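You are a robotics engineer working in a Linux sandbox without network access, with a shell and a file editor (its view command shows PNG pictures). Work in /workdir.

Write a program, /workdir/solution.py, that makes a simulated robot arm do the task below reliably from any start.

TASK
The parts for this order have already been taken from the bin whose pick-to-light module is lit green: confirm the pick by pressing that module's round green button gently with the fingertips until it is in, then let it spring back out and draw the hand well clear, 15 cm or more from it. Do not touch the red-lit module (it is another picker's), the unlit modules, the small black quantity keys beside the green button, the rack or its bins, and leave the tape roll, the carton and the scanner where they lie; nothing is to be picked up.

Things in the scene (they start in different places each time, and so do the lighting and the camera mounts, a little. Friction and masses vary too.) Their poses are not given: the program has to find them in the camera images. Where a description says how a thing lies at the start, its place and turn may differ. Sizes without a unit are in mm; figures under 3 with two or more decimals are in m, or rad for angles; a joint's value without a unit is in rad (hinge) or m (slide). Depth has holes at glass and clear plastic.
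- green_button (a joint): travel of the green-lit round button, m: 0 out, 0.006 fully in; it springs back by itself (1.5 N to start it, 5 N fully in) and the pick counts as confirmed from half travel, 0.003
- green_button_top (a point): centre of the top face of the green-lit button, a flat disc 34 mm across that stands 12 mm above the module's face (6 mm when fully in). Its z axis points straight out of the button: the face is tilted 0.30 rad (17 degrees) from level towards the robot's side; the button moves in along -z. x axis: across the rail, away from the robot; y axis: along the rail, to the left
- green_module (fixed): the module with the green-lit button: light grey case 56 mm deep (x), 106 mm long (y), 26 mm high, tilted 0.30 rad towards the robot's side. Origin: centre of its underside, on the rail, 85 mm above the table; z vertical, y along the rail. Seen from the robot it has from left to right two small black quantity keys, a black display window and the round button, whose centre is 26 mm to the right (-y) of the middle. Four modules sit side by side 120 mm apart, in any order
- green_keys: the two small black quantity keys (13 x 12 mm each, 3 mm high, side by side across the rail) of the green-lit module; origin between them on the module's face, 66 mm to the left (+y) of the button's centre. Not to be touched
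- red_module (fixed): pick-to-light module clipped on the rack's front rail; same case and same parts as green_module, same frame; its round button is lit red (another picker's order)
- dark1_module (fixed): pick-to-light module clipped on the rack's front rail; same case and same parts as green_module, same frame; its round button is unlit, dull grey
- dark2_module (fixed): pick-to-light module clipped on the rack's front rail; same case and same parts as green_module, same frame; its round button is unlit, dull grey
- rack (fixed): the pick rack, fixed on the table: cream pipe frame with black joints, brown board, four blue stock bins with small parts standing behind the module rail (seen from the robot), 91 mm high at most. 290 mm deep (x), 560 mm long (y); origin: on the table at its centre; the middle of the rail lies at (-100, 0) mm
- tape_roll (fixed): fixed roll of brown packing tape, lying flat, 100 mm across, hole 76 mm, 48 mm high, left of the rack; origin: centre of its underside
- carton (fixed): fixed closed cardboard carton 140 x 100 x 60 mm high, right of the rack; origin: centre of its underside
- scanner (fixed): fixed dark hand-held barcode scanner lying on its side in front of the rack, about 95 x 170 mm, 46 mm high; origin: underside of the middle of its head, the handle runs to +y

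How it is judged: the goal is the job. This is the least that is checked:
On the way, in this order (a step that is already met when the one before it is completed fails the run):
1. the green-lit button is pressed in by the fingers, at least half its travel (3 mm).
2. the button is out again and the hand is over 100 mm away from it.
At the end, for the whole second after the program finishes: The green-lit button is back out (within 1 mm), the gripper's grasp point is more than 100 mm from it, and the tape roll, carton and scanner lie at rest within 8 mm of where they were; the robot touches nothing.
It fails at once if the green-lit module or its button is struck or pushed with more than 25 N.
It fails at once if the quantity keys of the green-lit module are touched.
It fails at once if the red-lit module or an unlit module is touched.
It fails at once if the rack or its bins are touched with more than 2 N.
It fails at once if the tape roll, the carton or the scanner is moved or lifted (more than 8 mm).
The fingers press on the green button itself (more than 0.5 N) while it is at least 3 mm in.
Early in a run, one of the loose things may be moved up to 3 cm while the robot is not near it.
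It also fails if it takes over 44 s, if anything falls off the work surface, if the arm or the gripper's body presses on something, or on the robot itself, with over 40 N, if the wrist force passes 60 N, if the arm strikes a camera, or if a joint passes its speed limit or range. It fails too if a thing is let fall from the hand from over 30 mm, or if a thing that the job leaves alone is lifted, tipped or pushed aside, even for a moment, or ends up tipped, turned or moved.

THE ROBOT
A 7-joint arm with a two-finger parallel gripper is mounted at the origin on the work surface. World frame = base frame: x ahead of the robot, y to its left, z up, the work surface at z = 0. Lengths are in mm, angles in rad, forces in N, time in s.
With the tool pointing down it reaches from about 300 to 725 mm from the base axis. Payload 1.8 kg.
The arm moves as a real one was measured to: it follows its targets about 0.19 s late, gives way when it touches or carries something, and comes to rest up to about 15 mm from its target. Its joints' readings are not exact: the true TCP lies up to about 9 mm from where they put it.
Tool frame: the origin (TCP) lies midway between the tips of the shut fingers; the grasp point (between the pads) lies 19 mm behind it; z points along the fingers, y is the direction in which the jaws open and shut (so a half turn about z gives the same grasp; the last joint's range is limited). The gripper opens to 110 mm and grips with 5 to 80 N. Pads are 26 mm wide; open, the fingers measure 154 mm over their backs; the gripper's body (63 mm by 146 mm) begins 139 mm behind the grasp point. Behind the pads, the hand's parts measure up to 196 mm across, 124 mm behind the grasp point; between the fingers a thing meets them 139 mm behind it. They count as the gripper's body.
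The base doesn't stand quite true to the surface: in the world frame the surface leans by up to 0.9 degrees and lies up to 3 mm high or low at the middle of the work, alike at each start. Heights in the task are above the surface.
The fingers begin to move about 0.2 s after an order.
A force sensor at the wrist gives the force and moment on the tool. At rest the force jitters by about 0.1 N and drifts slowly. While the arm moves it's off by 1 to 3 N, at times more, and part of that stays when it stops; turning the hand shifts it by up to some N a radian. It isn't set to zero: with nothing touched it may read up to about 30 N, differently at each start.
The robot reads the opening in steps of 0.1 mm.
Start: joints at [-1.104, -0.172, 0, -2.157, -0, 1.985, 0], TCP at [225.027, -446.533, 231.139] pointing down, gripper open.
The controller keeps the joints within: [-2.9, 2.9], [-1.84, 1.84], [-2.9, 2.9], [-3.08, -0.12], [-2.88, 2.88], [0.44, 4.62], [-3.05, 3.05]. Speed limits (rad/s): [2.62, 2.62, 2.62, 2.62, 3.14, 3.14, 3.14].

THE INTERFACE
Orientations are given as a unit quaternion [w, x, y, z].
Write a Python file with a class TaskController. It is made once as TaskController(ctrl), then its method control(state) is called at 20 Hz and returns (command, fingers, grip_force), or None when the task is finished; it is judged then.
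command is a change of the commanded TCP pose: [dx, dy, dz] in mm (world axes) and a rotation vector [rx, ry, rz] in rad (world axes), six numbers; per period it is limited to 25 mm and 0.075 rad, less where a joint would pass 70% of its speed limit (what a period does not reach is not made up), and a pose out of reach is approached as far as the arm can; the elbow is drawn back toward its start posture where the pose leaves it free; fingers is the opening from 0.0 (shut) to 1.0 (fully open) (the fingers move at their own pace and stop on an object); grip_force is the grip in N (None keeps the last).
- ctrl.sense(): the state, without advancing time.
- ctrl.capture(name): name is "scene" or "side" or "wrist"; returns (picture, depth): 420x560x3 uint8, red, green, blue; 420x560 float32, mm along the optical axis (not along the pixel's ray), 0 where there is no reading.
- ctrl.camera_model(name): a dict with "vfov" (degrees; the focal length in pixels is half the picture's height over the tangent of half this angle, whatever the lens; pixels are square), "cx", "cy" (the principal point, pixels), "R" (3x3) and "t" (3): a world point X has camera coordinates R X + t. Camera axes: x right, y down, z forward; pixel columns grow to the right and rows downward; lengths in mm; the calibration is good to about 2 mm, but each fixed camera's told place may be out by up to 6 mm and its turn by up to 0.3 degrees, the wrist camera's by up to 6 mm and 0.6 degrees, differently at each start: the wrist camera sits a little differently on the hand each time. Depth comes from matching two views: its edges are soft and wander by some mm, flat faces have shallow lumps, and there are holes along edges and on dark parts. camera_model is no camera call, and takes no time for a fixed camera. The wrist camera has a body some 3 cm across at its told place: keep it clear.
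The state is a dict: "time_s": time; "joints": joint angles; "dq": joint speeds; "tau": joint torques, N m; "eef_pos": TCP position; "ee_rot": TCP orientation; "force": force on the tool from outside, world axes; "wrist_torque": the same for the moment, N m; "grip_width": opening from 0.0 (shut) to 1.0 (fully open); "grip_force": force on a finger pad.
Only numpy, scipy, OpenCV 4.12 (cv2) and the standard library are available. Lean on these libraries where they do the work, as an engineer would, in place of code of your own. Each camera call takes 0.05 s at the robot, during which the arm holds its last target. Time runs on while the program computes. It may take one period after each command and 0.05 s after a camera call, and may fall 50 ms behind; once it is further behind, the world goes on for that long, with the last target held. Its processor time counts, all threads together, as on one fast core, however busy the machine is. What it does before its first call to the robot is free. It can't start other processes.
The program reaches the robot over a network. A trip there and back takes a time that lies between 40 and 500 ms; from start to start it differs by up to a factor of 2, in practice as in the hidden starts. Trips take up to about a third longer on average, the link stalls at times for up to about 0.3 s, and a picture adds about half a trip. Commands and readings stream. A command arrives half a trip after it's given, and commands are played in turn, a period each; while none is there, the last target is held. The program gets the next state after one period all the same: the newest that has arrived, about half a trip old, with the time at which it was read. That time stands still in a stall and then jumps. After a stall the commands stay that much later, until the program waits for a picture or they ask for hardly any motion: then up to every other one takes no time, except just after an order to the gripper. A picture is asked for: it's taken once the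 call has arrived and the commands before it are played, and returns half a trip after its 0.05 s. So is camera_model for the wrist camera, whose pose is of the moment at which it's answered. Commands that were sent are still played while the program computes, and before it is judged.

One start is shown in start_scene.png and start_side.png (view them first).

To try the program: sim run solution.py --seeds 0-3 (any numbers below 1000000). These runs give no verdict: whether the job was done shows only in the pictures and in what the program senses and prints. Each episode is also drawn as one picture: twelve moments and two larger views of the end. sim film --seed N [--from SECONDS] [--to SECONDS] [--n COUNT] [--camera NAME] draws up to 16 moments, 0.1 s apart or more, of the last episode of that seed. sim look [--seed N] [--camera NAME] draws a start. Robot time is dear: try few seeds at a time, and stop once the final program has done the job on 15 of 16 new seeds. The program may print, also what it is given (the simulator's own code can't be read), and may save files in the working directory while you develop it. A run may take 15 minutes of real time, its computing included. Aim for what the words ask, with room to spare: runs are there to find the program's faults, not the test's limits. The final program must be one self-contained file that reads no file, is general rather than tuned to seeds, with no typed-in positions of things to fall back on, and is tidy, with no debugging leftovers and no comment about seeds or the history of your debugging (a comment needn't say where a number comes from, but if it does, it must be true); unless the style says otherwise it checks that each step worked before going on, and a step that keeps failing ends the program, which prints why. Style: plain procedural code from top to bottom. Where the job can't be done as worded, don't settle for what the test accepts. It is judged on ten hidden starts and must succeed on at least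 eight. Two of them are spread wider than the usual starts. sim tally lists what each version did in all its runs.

View /workdir/start_scene.png

View /workdir/start_side.png

```bash
cd /workdir; ls -la; sim --help; sim run --help; sim look --help
```

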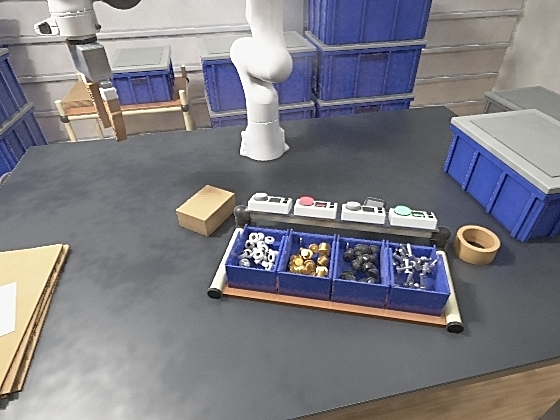

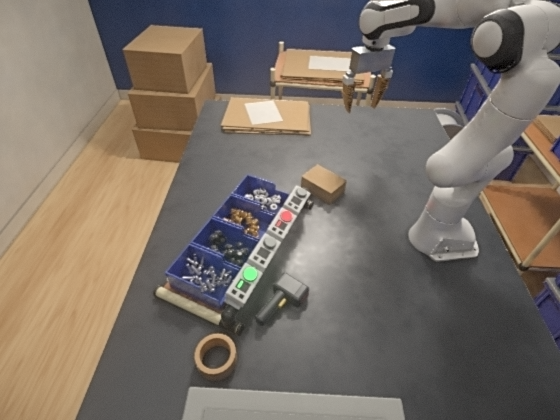

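```text
total 688
drwxr-xr-x  3 agent agent   4096 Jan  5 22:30 .
drwxr-xr-x 23 root  root    4096 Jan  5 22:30 ..
drwxr-xr-x  2 agent agent   4096 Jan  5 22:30 pics
-rw-r--r--  1 agent agent 369439 Jan  1  1970 start_scene.png
-rw-r--r--  1 agent agent 316461 Jan  1  1970 start_side.png
usage: sim [-h] {run,look,film,tally} ...

positional arguments:
  {run,look,film,tally}

options:
  -h, --help            show this help message and exit
usage: sim run [-h] [--seeds SEEDS] [--film] program

positional arguments:
  program

options:
  -h, --help     show this help message and exit
  --seeds SEEDS
  --film
usage: sim look [-h] [--seed SEED] [--camera CAMERA]

options:
  -h, --help       show this help message and exit
  --seed SEED
  --camera CAMERA
```

```bash
cd /workdir; mkdir -p d; cat > p0.py <<'E'
import numpy as np, pickle, time, os
class TaskController:
    def __init__(s,c): s.c=c
    def control(s,st):
        o={'st':st}
        for n in ('scene','side','wrist'):
            o[n]=(s.c.capture(n),s.c.camera_model(n)); print(n,o[n][1],s.c.sense()['time_s'])
        print(st)
        pickle.dump(o,open('d/s%d.pk'%len(os.listdir('d')),'wb'))
        return None
E
sim run p0.py --seeds 0-5; ls d pics
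```

```text
seed 0: ran (2.21 s)
  peaks (forces smoothed over 0.04 s; joint_speed as a share of its limit): {'wrist_N': 0.04, 'joint_speed': 0.0}
  printed:
    scene {'vfov': 60.87684436149101, 'cx': 285.76449917597705, 'cy': 214.41829838126185, 'R': array([[ 0.22859006,  0.97348844,  0.00817556],
           [ 0.62824205, -0.14109528, -0.76511702],
           [-0.74367904,  0.18003437, -0.64383935]]), 't': array([-117.01088601, -255.35022473, 1361.26775875])} 0.1833
    side {'vfov': 61.59292879668587, 'cx': 280.25372111691786, 'cy': 204.3686601528101, 'R': array([[-0.99903024, -0.04359647,  0.00615802],
           [-0.03502656,  0.702202  , -0.71111567],
           [ 0.02667796, -0.71064176, -0.70304806]]), 't': array([ 528.40811325,   96.45826614, 1183.56926165])} 0.45
    wrist {'vfov': 64.03859827365942, 'cx': 280.76328591968297, 'cy': 203.5972648850117, 'R': array([[-0.89339518, -0.44927045, -0.00105162],
           [-0.43898576,  0.87244082,  0.21479878],
           [-0.09558527,  0.19236184, -0.97665776]]), 't': array([ 25.39811882, 460.94692737, 565.34331411])} 0.85
    {'time_s': 0.0, 'joints': array([-1.10400369e+00, -1.72420489e-01,  1.92701232e-04, -2.15574120e+00,
           -9.31455022e-08,  1.98526326e+00,  1.92829731e-05]), 'dq': array([-0.00277878, -0.00095927, -0.00202355, -0.00013822,  0.00135   ,
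            0.00342174,  0.00052335]), 'tau': array([-2.55541918e-01, -2.68896343e+01, -4.35666939e-01,  2.48651977e+01,
            7.46023222e-01,  2.55567636e+00,  5.00077279e-03]), 'eef_pos': array([ 225.36445424, -447.00346243,  231.96507986]), 'ee_rot': array([ 5.23353414e-04,  8.51520810e-01, -5.24319909e-01,  8.18377769e-04]), 'force': array([  5.76749126,  11.19020026, -18.75028808]), 'wrist_torque': array([ 0.33168758, -0.01015376,  0.09423918]), 'grip_force': 0.0, 'grip_width': 0.9995294117647058}
seed 1: ran (2.19 s)
  peaks (forces smoothed over 0.04 s; joint_speed as a share of its limit): {'wrist_N': 0.04, 'joint_speed': 0.0}
  printed:
    scene {'vfov': 60.87684436149101, 'cx': 285.76449917597705, 'cy': 214.41829838126185, 'R': array([[ 0.26593531,  0.96392195,  0.0115277 ],
           [ 0.59755088, -0.15545032, -0.78661817],
           [-0.75644653,  0.21607793, -0.61733214]]), 't': array([-145.47674746, -241.6525633 , 1347.8434279 ])} 0.1917
    side {'vfov': 61.59292879668587, 'cx': 280.25372111691786, 'cy': 204.3686601528101, 'R': array([[-0.99966007, -0.00900315, -0.02446816],
           [ 0.01090105,  0.70818123, -0.70594654],
           [ 0.02368363, -0.7059733 , -0.70784235]]), 't': array([ 528.57547999,   64.15884953, 1205.98204368])} 0.4167
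    wrist {'vfov': 64.03859827365942, 'cx': 280.76328591968297, 'cy': 203.5972648850117, 'R': array([[-0.89339518, -0.44927046, -0.00105164],
           [-0.4389858 ,  0.87244086,  0.21479855],
           [-0.09558515,  0.19236165, -0.97665781]]), 't': array([ 25.39960782, 460.94691321, 565.34466402])} 0.825
    {'time_s': 0.0, 'joints': array([-1.10399129e+00, -1.72409122e-01,  1.75404098e-04, -2.15575355e+00,
            3.41055953e-06,  1.98529606e+00, -5.23253187e-06]), 'dq': array([-2.40712932e-03, -1.54077229e-05,  2.82536062e-03,  2.06045547e-03,
            1.66902803e-03,  1.49258302e-03,  1.25148762e-03]), 'tau': array([-2.54629045e-01, -2.68828416e+01, -4.32401470e-01,  2.48732836e+01,
            7.52074019e-01,  2.55828521e+00,  4.89441833e-03]), 'eef_pos': array([ 225.36578961, -447.0083964 ,  231.95645281]), 'ee_rot': array([ 5.23119225e-04,  8.51525647e-01, -5.24312044e-01,  8.23861881e-04]), 'force': array([  1.69543765, -10.59302238,  -4.83299388]), 'wrist_torque': array([ 0.0249306 , -0.00182218, -0.00208394]), 'grip_force': 0.0, 'grip_width': 0.9995294117647058}
seed 2: ran (2.21 s)
  peaks (forces smoothed over 0.04 s; joint_speed as a share of its limit): {'wrist_N': 0.04, 'joint_speed': 0.0}
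  printed:
    scene {'vfov': 60.87684436149101, 'cx': 285.76449917597705, 'cy': 214.41829838126185, 'R': array([[ 0.21793015,  0.97585436, -0.01465321],
           [ 0.6205104 , -0.15013141, -0.76969306],
           [-0.75330823,  0.15864686, -0.63824594]]), 't': array([ -98.72072253, -266.41401908, 1370.12418971])} 0.2417
    side {'vfov': 61.59292879668587, 'cx': 280.25372111691786, 'cy': 204.3686601528101, 'R': array([[-0.99855244, -0.05327329, -0.00741518],
           [-0.03254878,  0.70825196, -0.705209  ],
           [ 0.04282062, -0.70394681, -0.7089607 ]]), 't': array([ 544.81349558,   97.53812562, 1214.13165958])} 0.475
    wrist {'vfov': 64.03859827365942, 'cx': 280.76328591968297, 'cy': 203.5972648850117, 'R': array([[-0.89339518, -0.44927045, -0.00105162],
           [-0.43898576,  0.87244082,  0.21479878],
           [-0.09558527,  0.19236184, -0.97665776]]), 't': array([ 25.40307866, 460.94432733, 565.34494673])} 0.8583
    {'time_s': 0.0, 'joints': array([-1.10397459e+00, -1.72408697e-01,  1.83381228e-04, -2.15574236e+00,
           -1.00836452e-05,  1.98530601e+00,  3.03334890e-06]), 'dq': array([ 0.00134706,  0.00099863,  0.00160438, -0.00199107,  0.00135528,
            0.00019578,  0.00046586]), 'tau': array([-2.55664459e-01, -2.68890765e+01, -4.42553606e-01,  2.48651236e+01,
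            7.47884138e-01,  2.55613737e+00, -2.34654052e-03]), 'eef_pos': array([ 225.37691626, -447.01196257,  231.96242136]), 'ee_rot': array([ 5.34379893e-04,  8.51531330e-01, -5.24302795e-01,  8.29092103e-04]), 'force': array([ -0.43028094,  -4.09820009, -16.07105167]), 'wrist_torque': array([ 0.12369253, -0.23075311,  0.0543497 ]), 'grip_force': 0.0, 'grip_width': 0.9995294117647058}
seed 3: ran (1.92 s)
  peaks (forces smoothed over 0.04 s; joint_speed as a share of its limit): {'wrist_N': 0.04, 'joint_speed': 0.0}
  printed:
    scene {'vfov': 60.87684436149101, 'cx': 285.76449917597705, 'cy': 214.41829838126185, 'R': array([[ 0.23051391,  0.97306457, -0.00294515],
           [ 0.62105011, -0.14945221, -0.76938988],
           [-0.7491062 ,  0.17552598, -0.63877268]]), 't': array([-107.11846806, -268.01840715, 1370.99369639])} 0.1333
    side {'vfov': 61.59292879668587, 'cx': 280.25372111691786, 'cy': 204.3686601528101, 'R': array([[-0.9991875 , -0.04021092, -0.00272571],
           [-0.02542644,  0.68139588, -0.73147327],
           [ 0.0312705 , -0.73080964, -0.68186467]]), 't': array([ 514.28121297,  110.1140931 , 1196.75853132])} 0.3167
    wrist {'vfov': 64.03859827365942, 'cx': 280.76328591968297, 'cy': 203.5972648850117, 'R': array([[-0.89339506, -0.4492707 , -0.00105144],
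           [-0.43898598,  0.87244074,  0.21479866],
           [-0.09558542,  0.19236163, -0.97665779]]), 't': array([ 25.39947066, 460.94645972, 565.34416666])} 0.575
    {'time_s': 0.0, 'joints': array([-1.10398662e+00, -1.72410929e-01,  1.70993150e-04, -2.15574377e+00,
            2.01037290e-05,  1.98528953e+00,  6.94437880e-06]), 'dq': array([ 2.04177705e-05,  1.50023028e-03, -4.20261235e-04, -1.39932092e-03,
            1.23966256e-04, -1.98297934e-03,  1.34427675e-04]), 'tau': array([-2.48768160e-01, -2.68861758e+01, -4.39007244e-01,  2.48589202e+01,
            7.47707542e-01,  2.56007999e+00,  6.31207120e-03]), 'eef_pos': array([ 225.37116038, -447.00801653,  231.96140903]), 'ee_rot': array([ 5.17608087e-04,  8.51520778e-01, -5.24319947e-01,  8.30221689e-04]), 'force': array([ 5.25905817, -0.06024109,  0.41476851]), 'wrist_torque': array([-0.00609413, -0.07171261,  0.0361269 ]), 'grip_force': 0.0, 'grip_width': 0.9995294117647058}
seed 4: ran (1.97 s)
  peaks (forces smoothed over 0.04 s; joint_speed as a share of its limit): {'wrist_N': 0.04, 'joint_speed': 0.0}
  printed:
    scene {'vfov': 60.87684436149101, 'cx': 285.76449917597705, 'cy': 214.41829838126185, 'R': array([[ 0.23052206,  0.97305301, -0.00523711],
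           [ 0.59846789, -0.14602027, -0.78772728],
           [-0.76726512,  0.17845428, -0.61600187]]), 't': array([-129.44666054, -222.80170195, 1371.83308275])} 0.15
    side {'vfov': 61.59292879668587, 'cx': 280.25372111691786, 'cy': 204.3686601528101, 'R': array([[-0.99990122,  0.01354087, -0.00376728],
           [ 0.01231026,  0.71437392, -0.69965588],
           [-0.0067827 , -0.69963315, -0.71447005]]), 't': array([ 507.46413794,   82.16509441, 1213.67374963])} 0.3417
    wrist {'vfov': 64.03859827365942, 'cx': 280.76328591968297, 'cy': 203.5972648850117, 'R': array([[-0.89339509, -0.44927064, -0.00105162],
           [-0.43898598,  0.87244078,  0.21479851],
           [-0.09558519,  0.19236158, -0.97665782]]), 't': array([ 25.39903626, 460.94752077, 565.34506029])} 0.6333
    {'time_s': 0.0, 'joints': array([-1.10398836e+00, -1.72408600e-01,  1.79878822e-04, -2.15573382e+00,
            5.99782722e-06,  1.98528868e+00, -1.99709091e-05]), 'dq': array([-0.00097208, -0.00103531, -0.0010855 ,  0.00046118,  0.00109872,
           -0.00094569,  0.00012784]), 'tau': array([-2.53226803e-01, -2.68945738e+01, -4.41489495e-01,  2.48663693e+01,
            7.44617486e-01,  2.56507974e+00, -3.99205653e-03]), 'eef_pos': array([ 225.37225933, -447.01161951,  231.9648774 ]), 'ee_rot': array([ 5.25539577e-04,  8.51531156e-01, -5.24303087e-01,  8.29313122e-04]), 'force': array([-13.04427463,  -1.05543273,  -3.96613975]), 'wrist_torque': array([-0.04728844,  0.35254229,  0.09637204]), 'grip_force': 0.0, 'grip_width': 0.9995294117647058}
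seed 5: ran (2.17 s)
  peaks (forces smoothed over 0.04 s; joint_speed as a share of its limit): {'wrist_N': 0.04, 'joint_speed': 0.0}
  printed:
    scene {'vfov': 60.87684436149101, 'cx': 285.76449917597705, 'cy': 214.41829838126185, 'R': array([[ 0.23070788,  0.97283708,  0.01902345],
           [ 0.61985754, -0.13187238, -0.77355434],
           [-0.75003367,  0.19025691, -0.63344439]]), 't': array([-116.41962019, -254.49913426, 1361.75698781])} 0.1167
    side {'vfov': 61.59292879668587, 'cx': 280.25372111691786, 'cy': 204.3686601528101, 'R': array([[-0.99938143, -0.02003065, -0.02890562],
           [ 0.00669917,  0.69845468, -0.71562293],
           [ 0.03452366, -0.71537391, -0.69788844]]), 't': array([ 524.49612585,   89.1788061 , 1201.02178106])} 0.5
    wrist {'vfov': 64.03859827365942, 'cx': 280.76328591968297, 'cy': 203.5972648850117, 'R': array([[-0.89339524, -0.44927033, -0.00105141],
           [-0.43898562,  0.87244092,  0.21479865],
           [-0.09558537,  0.19236165, -0.97665779]]), 't': array([ 25.40206122, 460.94458663, 565.34402783])} 0.8083
    {'time_s': 0.0, 'joints': array([-1.10398569e+00, -1.72421751e-01,  1.76653765e-04, -2.15576268e+00,
            8.35398117e-06,  1.98527310e+00, -2.37275119e-05]), 'dq': array([-0.00148384, -0.00215958,  0.00085415, -0.00017784,  0.00124424,
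           -0.00364203, -0.0013457 ]), 'tau': array([-2.50393610e-01, -2.68962237e+01, -4.35263934e-01,  2.48557936e+01,
            7.43391738e-01,  2.55445043e+00,  7.77274618e-03]), 'eef_pos': array([ 225.36529527, -446.99675799,  231.95641289]), 'ee_rot': array([ 5.16184445e-04,  8.51531774e-01, -5.24302112e-01,  8.16698907e-04]), 'force': array([  2.60439595, -13.1778177 ,  -2.56086111]), 'wrist_torque': array([-0.89181507, -0.10407497, -0.3580231 ]), 'grip_force': 0.0, 'grip_width': 0.9995294117647058}
6 run
d:
s0.pk
s1.pk
s2.pk
s3.pk
s4.pk
s5.pk

pics:
```

```bash
cd /workdir; cat > v.py <<'E'
import pickle,cv2,numpy as np
from scipy.spatial.transform import Rotation as Ro
rows=[]
for i in range(6):
    o=pickle.load(open(f'd/s{i}.pk','rb'))
    rows.append(np.hstack([o[n][0][0] for n in ('scene','side','wrist')]))
cv2.imwrite('a.png',np.vstack(rows[:3])[...,::-1]);cv2.imwrite('b.png',np.vstack(rows[3:])[...,::-1])
st=o['st'];m=o['wrist'][1]
R=Ro.from_quat(np.roll(st['ee_rot'],-1)).as_matrix()
print(R,R.T@(-m['R'].T@m['t']-st['eef_pos']),R.T@m['R'].T)
E
python3 v.py
```

View /workdir/a.png

View /workdir/b.png

```text
[[ 4.50211171e-01 -8.92921698e-01  8.61287879e-04]
 [-8.92919955e-01 -4.50211994e-01 -1.76464951e-03]
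 [ 1.96345597e-03  2.54037868e-05 -9.99998072e-01]] [  71.47204608  -24.32476427 -221.06037805] [[-1.05579332e-03 -9.76234425e-01 -2.16714636e-01]
 [ 9.99998865e-01 -7.97744083e-04 -1.27821034e-03]
 [ 1.07495012e-03 -2.16715740e-01  9.76234159e-01]]
```

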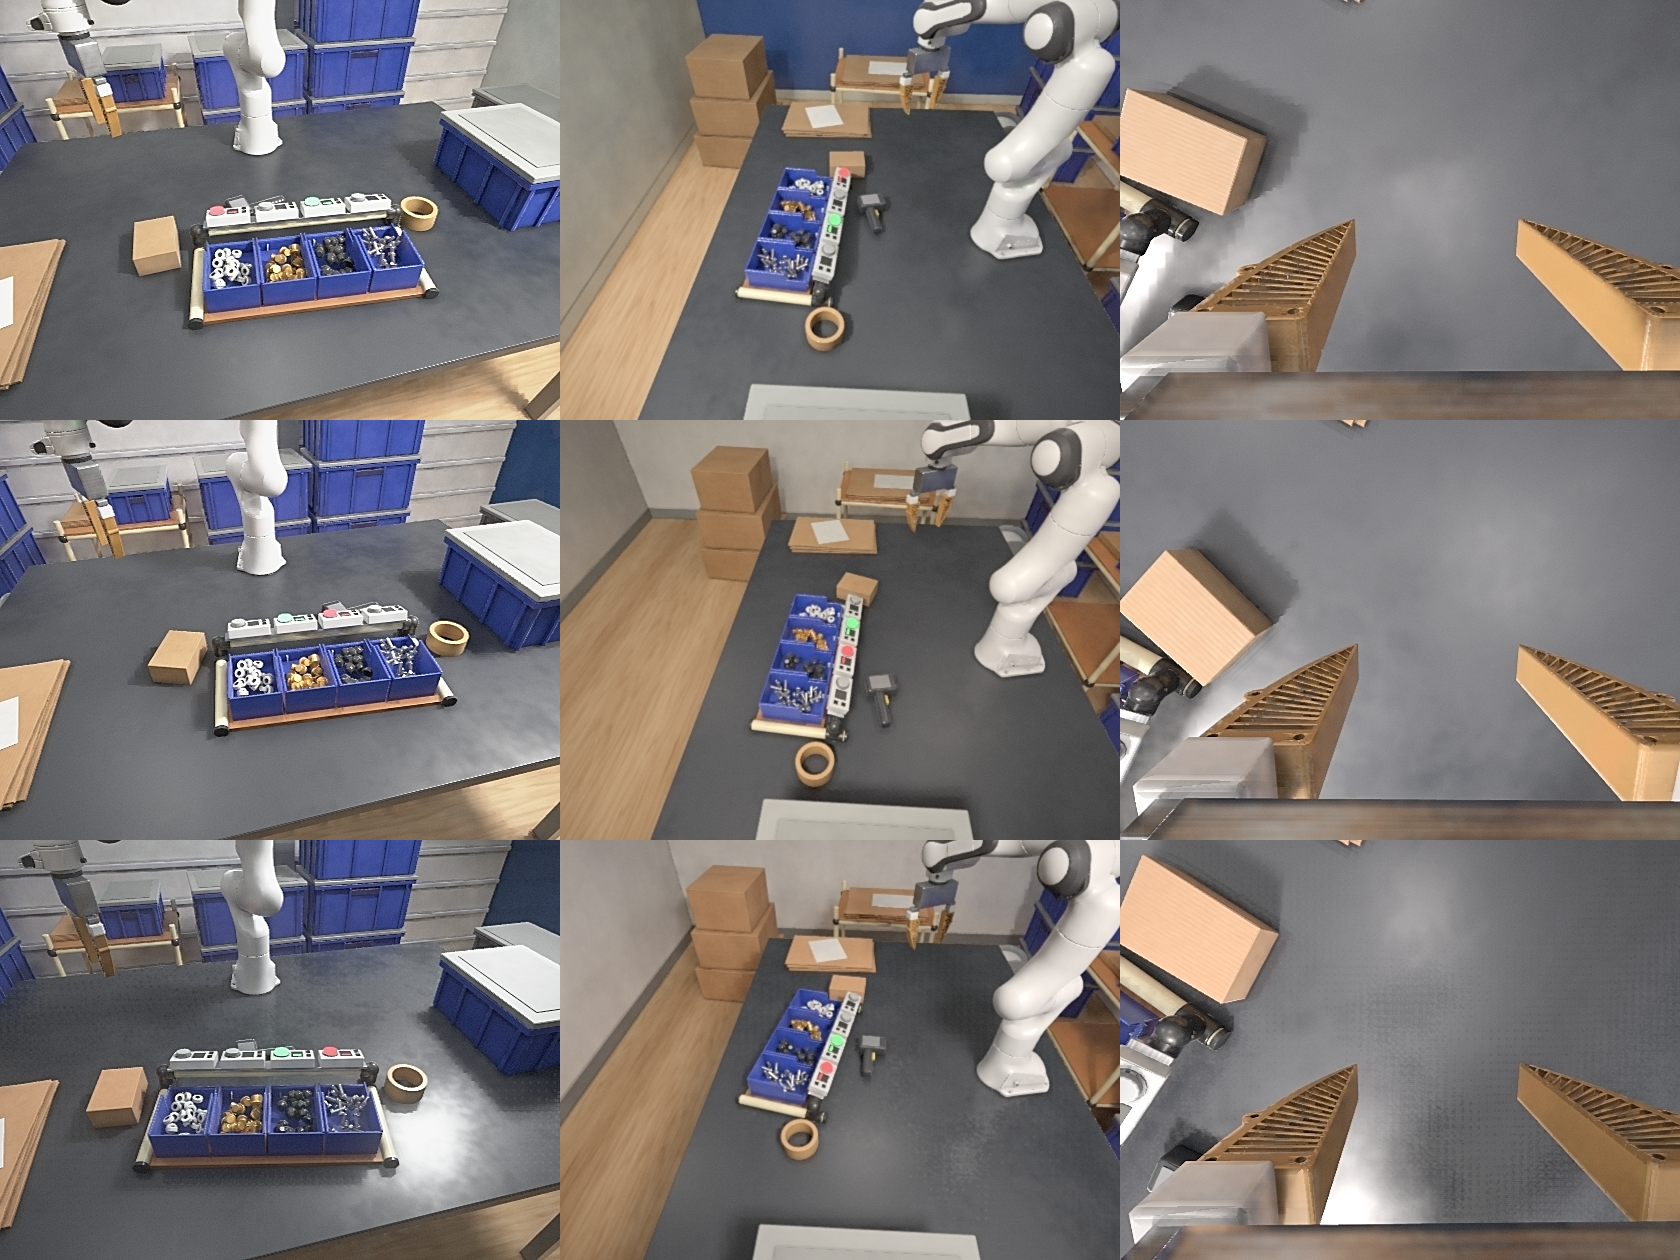

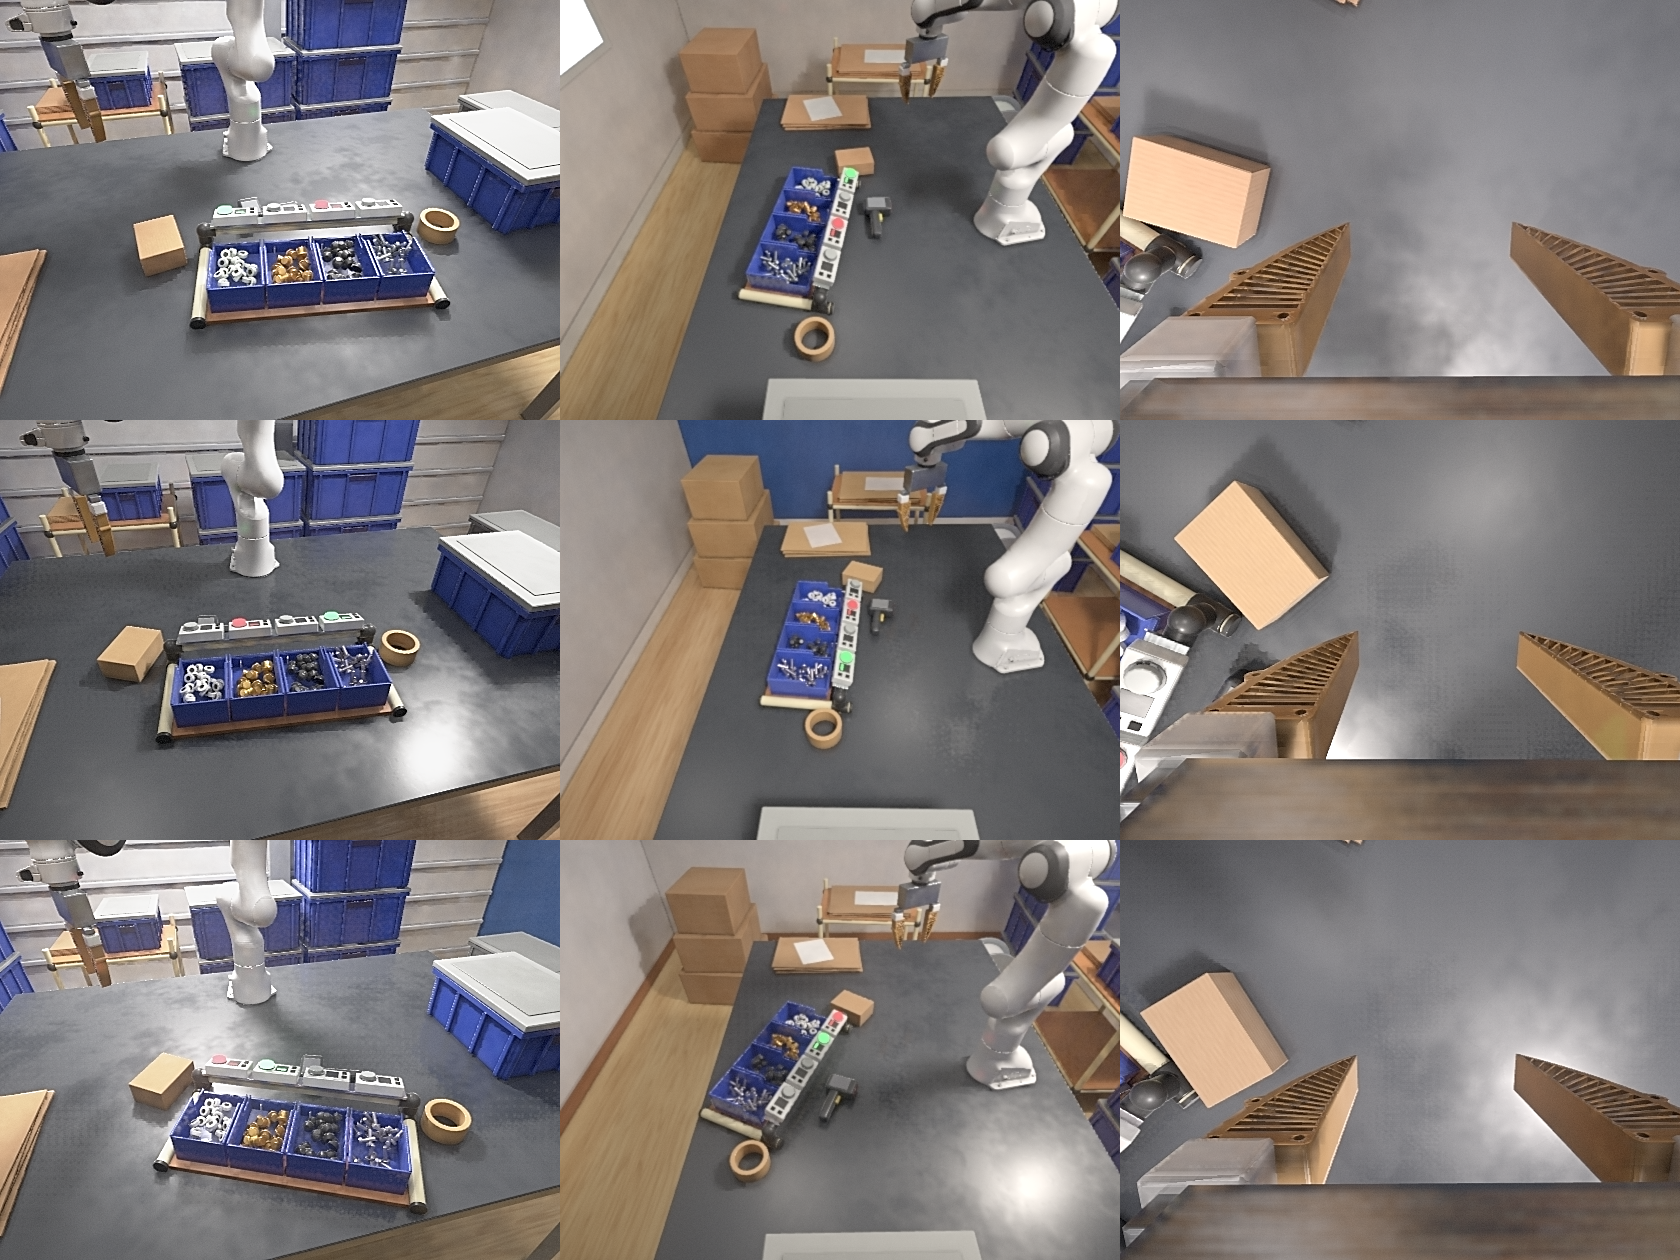

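```bash
cd /workdir; cat > v2.py <<'E'
import pickle,cv2,numpy as np
def cloud(d,m):
    f=210/np.tan(np.radians(m['vfov'])/2); v,u=np.mgrid[:420,:560]
    return (np.dstack([(u-m['cx'])/f*d,(v-m['cy'])/f*d,d])-m['t'])@m['R']
np.set_printoptions(precision=1,suppress=True)
T=[]
for i in range(6):
    o=pickle.load(open(f'd/s{i}.pk','rb'));t=[]
    for n in ('scene','side'):
        (im,d),m=o[n];P=cloud(d,m);x=im.astype(int)
        for col,g in (('g',x[...,1]-np.maximum(x[...,0],x[...,2]-10)>20),('r',(x[...,0]-x[...,1]>60)&(x[...,2]>x[...,1]-10))):
            k,l,s,c=cv2.connectedComponentsWithStats(g.astype(np.uint8))
            for j in range(1,k):
                if s[j,4]>15:
                    mm=(l==j)&(d>0)
                    print(i,n,col,s[j,4],mm.sum(),np.median(P[mm],0) if mm.any() else 0,np.median(im[l==j],0))
            if col=='g':
                u,v=c[1+s[1:,4].argmax()].astype(int)
                t.append(cv2.resize(im[v-30:v+30,u-30:u+30],None,fx=5,fy=5,interpolation=0))
        top=np.zeros((300,300,3),np.uint8);mm=(d>0)&(P[...,2]>98)&(P[...,2]<135)&(P[...,0]>200)&(P[...,0]<900)&(abs(P[...,1])<440)
        top[(P[mm][:,0]/3).astype(int),(P[mm][:,1]/3+150).astype(int)]=im[mm];t.append(top)
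    T.append(np.vstack(t))
cv2.imwrite('a.png',np.hstack(T)[...,::-1])
E
python3 v2.py
```

View /workdir/a.png

```text
0 scene g 91 76 [534.1  56.  116. ] [215. 249. 237.]
0 scene g 30 30 [534.2  94.1 106.4] [125.5 152.  131.5]
0 scene r 81 70 [ 519.5 -186.4  119. ] [245. 163. 170.]
0 side g 230 220 [535.5  62.5 116.8] [159.  225.5 169. ]
0 side r 78 78 [ 512.2 -173.6  122.5] [231. 130. 130.]
1 scene g 22 16 [332.5  30.    1.2] [125.  154.5 140. ]
1 scene g 51 51 [504.9 -13.6 115.5] [217. 252. 240.]
1 scene g 24 24 [501.   28.9 106.9] [133.5 156.  140. ]
1 scene r 62 59 [509.7 107.3 115.7] [243. 164. 174.]
1 side g 193 192 [510.6  -3.3 108.9] [158. 224. 164.]
1 side r 132 128 [520.5 116.  112.7] [230. 126. 125.]
2 scene g 169 139 [550.9 -21.4 126.9] [179. 249. 214.]
2 scene g 46 46 [555.8  16.8 120.2] [ 87.5 124.   97. ]
2 scene r 94 82 [572.1  95.8 128.2] [238. 138. 146.]
2 side g 200 199 [546.4  -7.3 111.8] [161. 236. 167.]
2 side r 141 140 [569.3 107.9 114.9] [229. 125. 126.]
3 scene g 27 25 [ 312.4 -129.3   -7.1] [149. 179. 162.]
3 scene r 42 42 [542.   91.6 118.5] [243. 174. 185.]
3 side g 158 151 [ 499.9 -131.9  112.6] [164. 238. 168.]
3 side r 110 110 [533.6  98.7 117.6] [233. 128. 130.]
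3 side r 17 17 [546.6 129.2 112.4] [201. 134. 134.]
4 scene g 161 143 [509.3 123.3 117.1] [190. 241. 219.]
4 scene r 92 76 [ 490.2 -119.8  120.9] [240.  145.5 151. ]
4 side g 236 235 [507.7 128.2 112.5] [159. 239. 168.]
4 side r 90 90 [ 483.2 -110.   113.6] [228. 129. 129.]
5 scene g 17 16 [573.3 -42.3 120.8] [178. 199. 183.]
5 scene g 31 31 [575.9 -13.3 115.6] [124. 152. 131.]
5 side g 209 209 [567.7 -41.6 108. ] [158. 222. 172.]
5 side r 95 93 [ 516.4 -151.1  109.1] [232. 135. 134.]
```

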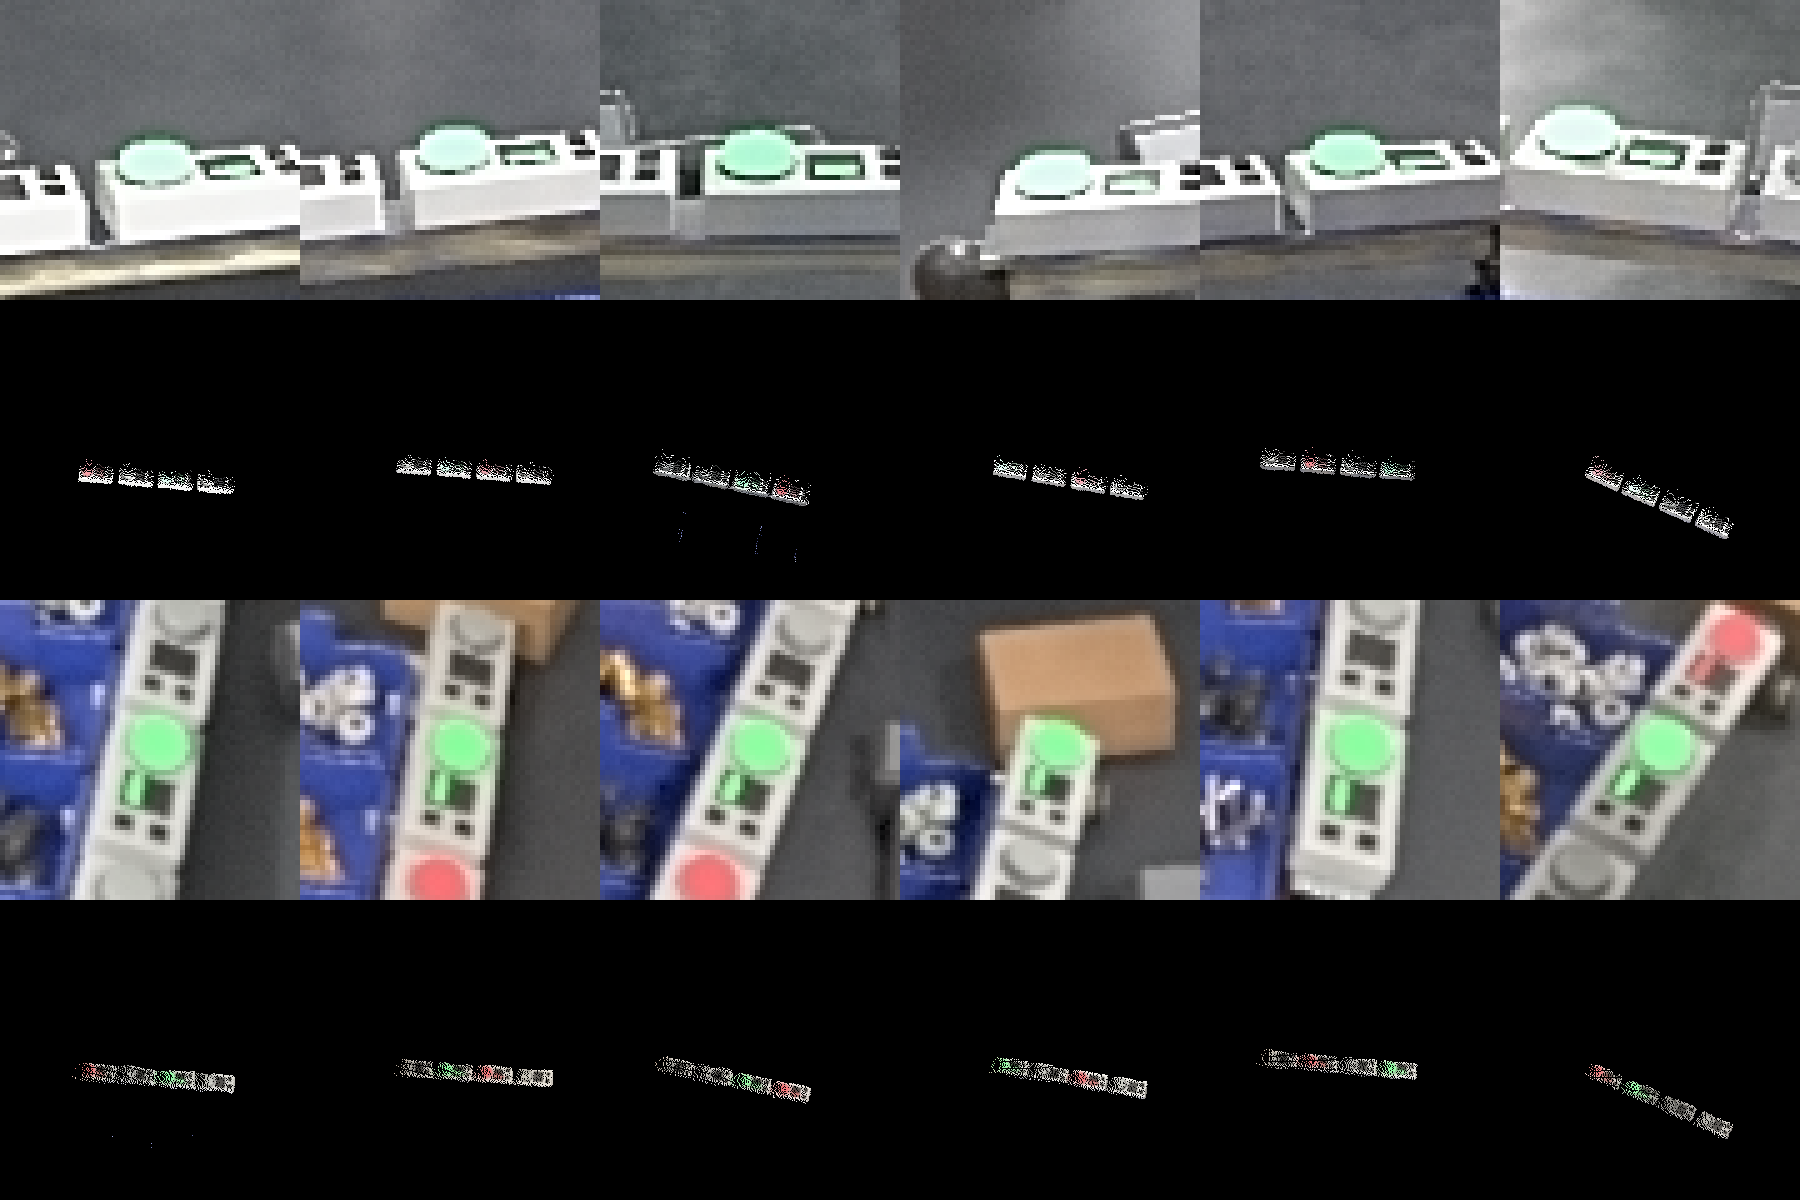

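```bash
cd /workdir; mkdir -p e; cat > p1.py <<'E'
import numpy as np, pickle, os, cv2
from scipy.spatial.transform import Rotation as Ro
np.set_printoptions(precision=2,suppress=True)
def cloud(d,m):
    f=210/np.tan(np.radians(m['vfov'])/2); v,u=np.mgrid[:420,:560]
    return (np.dstack([(u-m['cx'])/f*d,(v-m['cy'])/f*d,d])-m['t'])@m['R']
def rot(st): return Ro.from_quat(np.roll(st['ee_rot'],-1))
class TaskController:
    def __init__(s,c): s.c=c; s.g=s.run(); s.log=[]
    def control(s,st):
        s.st=st
        c=next(s.g,None)
        if c is None: return None
        s.log.append((st,s.p.copy()))
        return c,0.0,20
    def move(s,p,R,T):
        n=int(T*20);dp=p-s.p;dr=(R*s.R.inv()).as_rotvec()
        for w in np.diff((1-np.cos(np.linspace(0,np.pi,n+1)))/2):
            s.p=s.p+dp*w
            yield np.r_[dp,dr]*w
        s.R=R
    def wait(s,T):
        for _ in range(int(T*20)): yield np.zeros(6)
    def run(s):
        s.p=s.st['eef_pos'].copy();s.R=rot(s.st)
        im,d=s.c.capture('side');P=cloud(d,s.c.camera_model('side'));x=im.astype(int)
        g=(x[...,1]-np.maximum(x[...,0],x[...,2])>40)&(abs(P[...,2]-115)<30)
        dt=cv2.distanceTransform(g.astype(np.uint8),cv2.DIST_L2,5)
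        b=np.median(P[dt>dt.max()*.7],0)
        q=P[(abs(P[...,2]-b[2])<12)&(np.linalg.norm(P-b,axis=2)<250)][:,:2]
        l=cv2.fitLine(q.astype(np.float32),cv2.DIST_L1,0,.01,.01).ravel()[:2];l*=np.sign(l[1])
        yaw=np.arctan2(-l[0],l[1]);B=Ro.from_euler('ZY',[yaw,-.3]);n=B.apply([0,0,1]);R=B*Ro.from_euler('x',np.pi)
        print(b,yaw)
        o=[]
        for h,T in ((90,3),(40,1.2)):
            yield from s.move(b+n*h,R,T)
            yield from s.wait(1.5)
            o.append((s.c.capture('wrist'),s.c.camera_model('wrist'),s.c.sense()))
            print(s.st['eef_pos']-s.p,(rot(s.st)*R.inv()).as_rotvec()*57.3,s.st['joints'])
        for v in ([3,0,0],[-3,0,0],[0,3,0],[0,-3,0],[0,0,3],[0,0,-3]):
            yield from s.move(s.p+v,R,.3)
            yield from s.wait(.8)
            print(v,s.st['eef_pos']-s.p,s.st['force'])
        pickle.dump((o,s.log,b,yaw),open('e/s%d.pk'%len(os.listdir('e')),'wb'))
E
sim run p1.py --seeds 3-5
cat > v3.py <<'E'
import pickle,cv2,numpy as np
T=[]
for i in range(3):
    o,log,b,yaw=pickle.load(open(f'e/s{i}.pk','rb'))
    d=o[1][0][1];c=cv2.applyColorMap(np.clip((d-150)*1.5,0,255).astype(np.uint8),cv2.COLORMAP_TURBO);c[d==0]=0
    T.append(np.hstack([o[0][0][0],o[1][0][0],c]))
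cv2.imwrite('a.png',np.vstack(T)[...,::-1])
E
python3 v3.py
```

View /workdir/a.png

```text
seed 3: ran (16.02 s)
  peaks (forces smoothed over 0.04 s; joint_speed as a share of its limit): {'wrist_N': 0.74, 'joint_speed': 0.19}
  printed:
    [531.11  59.02 123.53] -0.09451468
    [-4.97 -0.51 -0.63] [0.17 0.73 0.38] [-0.14 -0.41  0.28 -2.53  0.08  2.42  0.18]
    [-0.53  0.36  2.19] [0.21 0.8  0.37] [-0.01 -0.27  0.15 -2.54 -0.04  2.55  0.26]
    [3, 0, 0] [-3.2  -0.15  0.85] [4.49 0.06 0.05]
    [-3, 0, 0] [-0.13  0.43  1.14] [4.59 0.12 0.15]
    [0, 3, 0] [-0.35  0.31  1.33] [4.62 0.02 0.21]
    [0, -3, 0] [0.04 0.59 1.47] [ 4.8   0.15 -0.06]
    [0, 0, 3] [ 0.06  0.79 -1.46] [ 4.75  0.18 -0.01]
    [0, 0, -3] [0.12 0.45 1.58] [ 4.68  0.38 -0.01]
seed 4: ran (16.14 s)
  peaks (forces smoothed over 0.04 s; joint_speed as a share of its limit): {'wrist_N': 0.87, 'joint_speed': 0.15}
  printed:
    [563.12 -42.9  114.63] -0.4135633
    [-5.42  0.59 -0.49] [0.29 0.69 0.38] [-0.33 -0.29  0.31 -2.44 -0.03  2.43  0.41]
    [-1.08  0.72  1.52] [0.36 0.83 0.35] [-0.18 -0.15  0.15 -2.44 -0.15  2.55  0.49]
    [3, 0, 0] [-4.06  0.71  0.79] [-12.14  -1.48  -3.77]
    [-3, 0, 0] [-0.94  0.78  0.95] [-12.5   -1.57  -3.81]
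    [0, 3, 0] [-0.62  0.73  1.12] [-12.74  -1.29  -3.85]
    [0, -3, 0] [-0.75  0.97  1.19] [-12.35  -1.34  -3.94]
    [0, 0, 3] [-0.73  1.19 -1.79] [-12.43  -1.21  -3.67]
    [0, 0, -3] [-0.7   0.87  1.25] [-12.24  -1.32  -3.88]
seed 5: ran (16.28 s)
  peaks (forces smoothed over 0.04 s; joint_speed as a share of its limit): {'wrist_N': 0.8, 'joint_speed': 0.23}
  printed:
    [501.85 126.12 119.42] -0.106791206
    [-4.51 -1.95 -0.59] [-0.    0.76  0.3 ] [-0.05 -0.46  0.37 -2.57  0.07  2.4   0.36]
    [-0.4  -0.4   2.15] [0.03 0.82 0.29] [ 0.11 -0.31  0.2  -2.58 -0.09  2.54  0.48]
    [3, 0, 0] [-3.1  -1.4   0.78] [  1.41 -13.99  -2.93]
    [-3, 0, 0] [-0.13 -0.2   1.17] [  1.61 -13.94  -2.94]
    [0, 3, 0] [-0.61 -0.42  1.53] [  1.47 -14.17  -3.09]
    [0, -3, 0] [0.25 0.01 1.81] [  1.32 -14.    -3.01]
    [0, 0, 3] [ 0.22  0.39 -1.08] [  1.4  -14.21  -2.98]
    [0, 0, -3] [ 0.43 -0.03  2.04] [  1.29 -13.92  -3.15]
seed 3 drawn, picture: /workdir/pics/film_9_3.png
seed 4 drawn, picture: /workdir/pics/film_9_4.png
seed 5 drawn, picture: /workdir/pics/film_9_5.png
3 run
```

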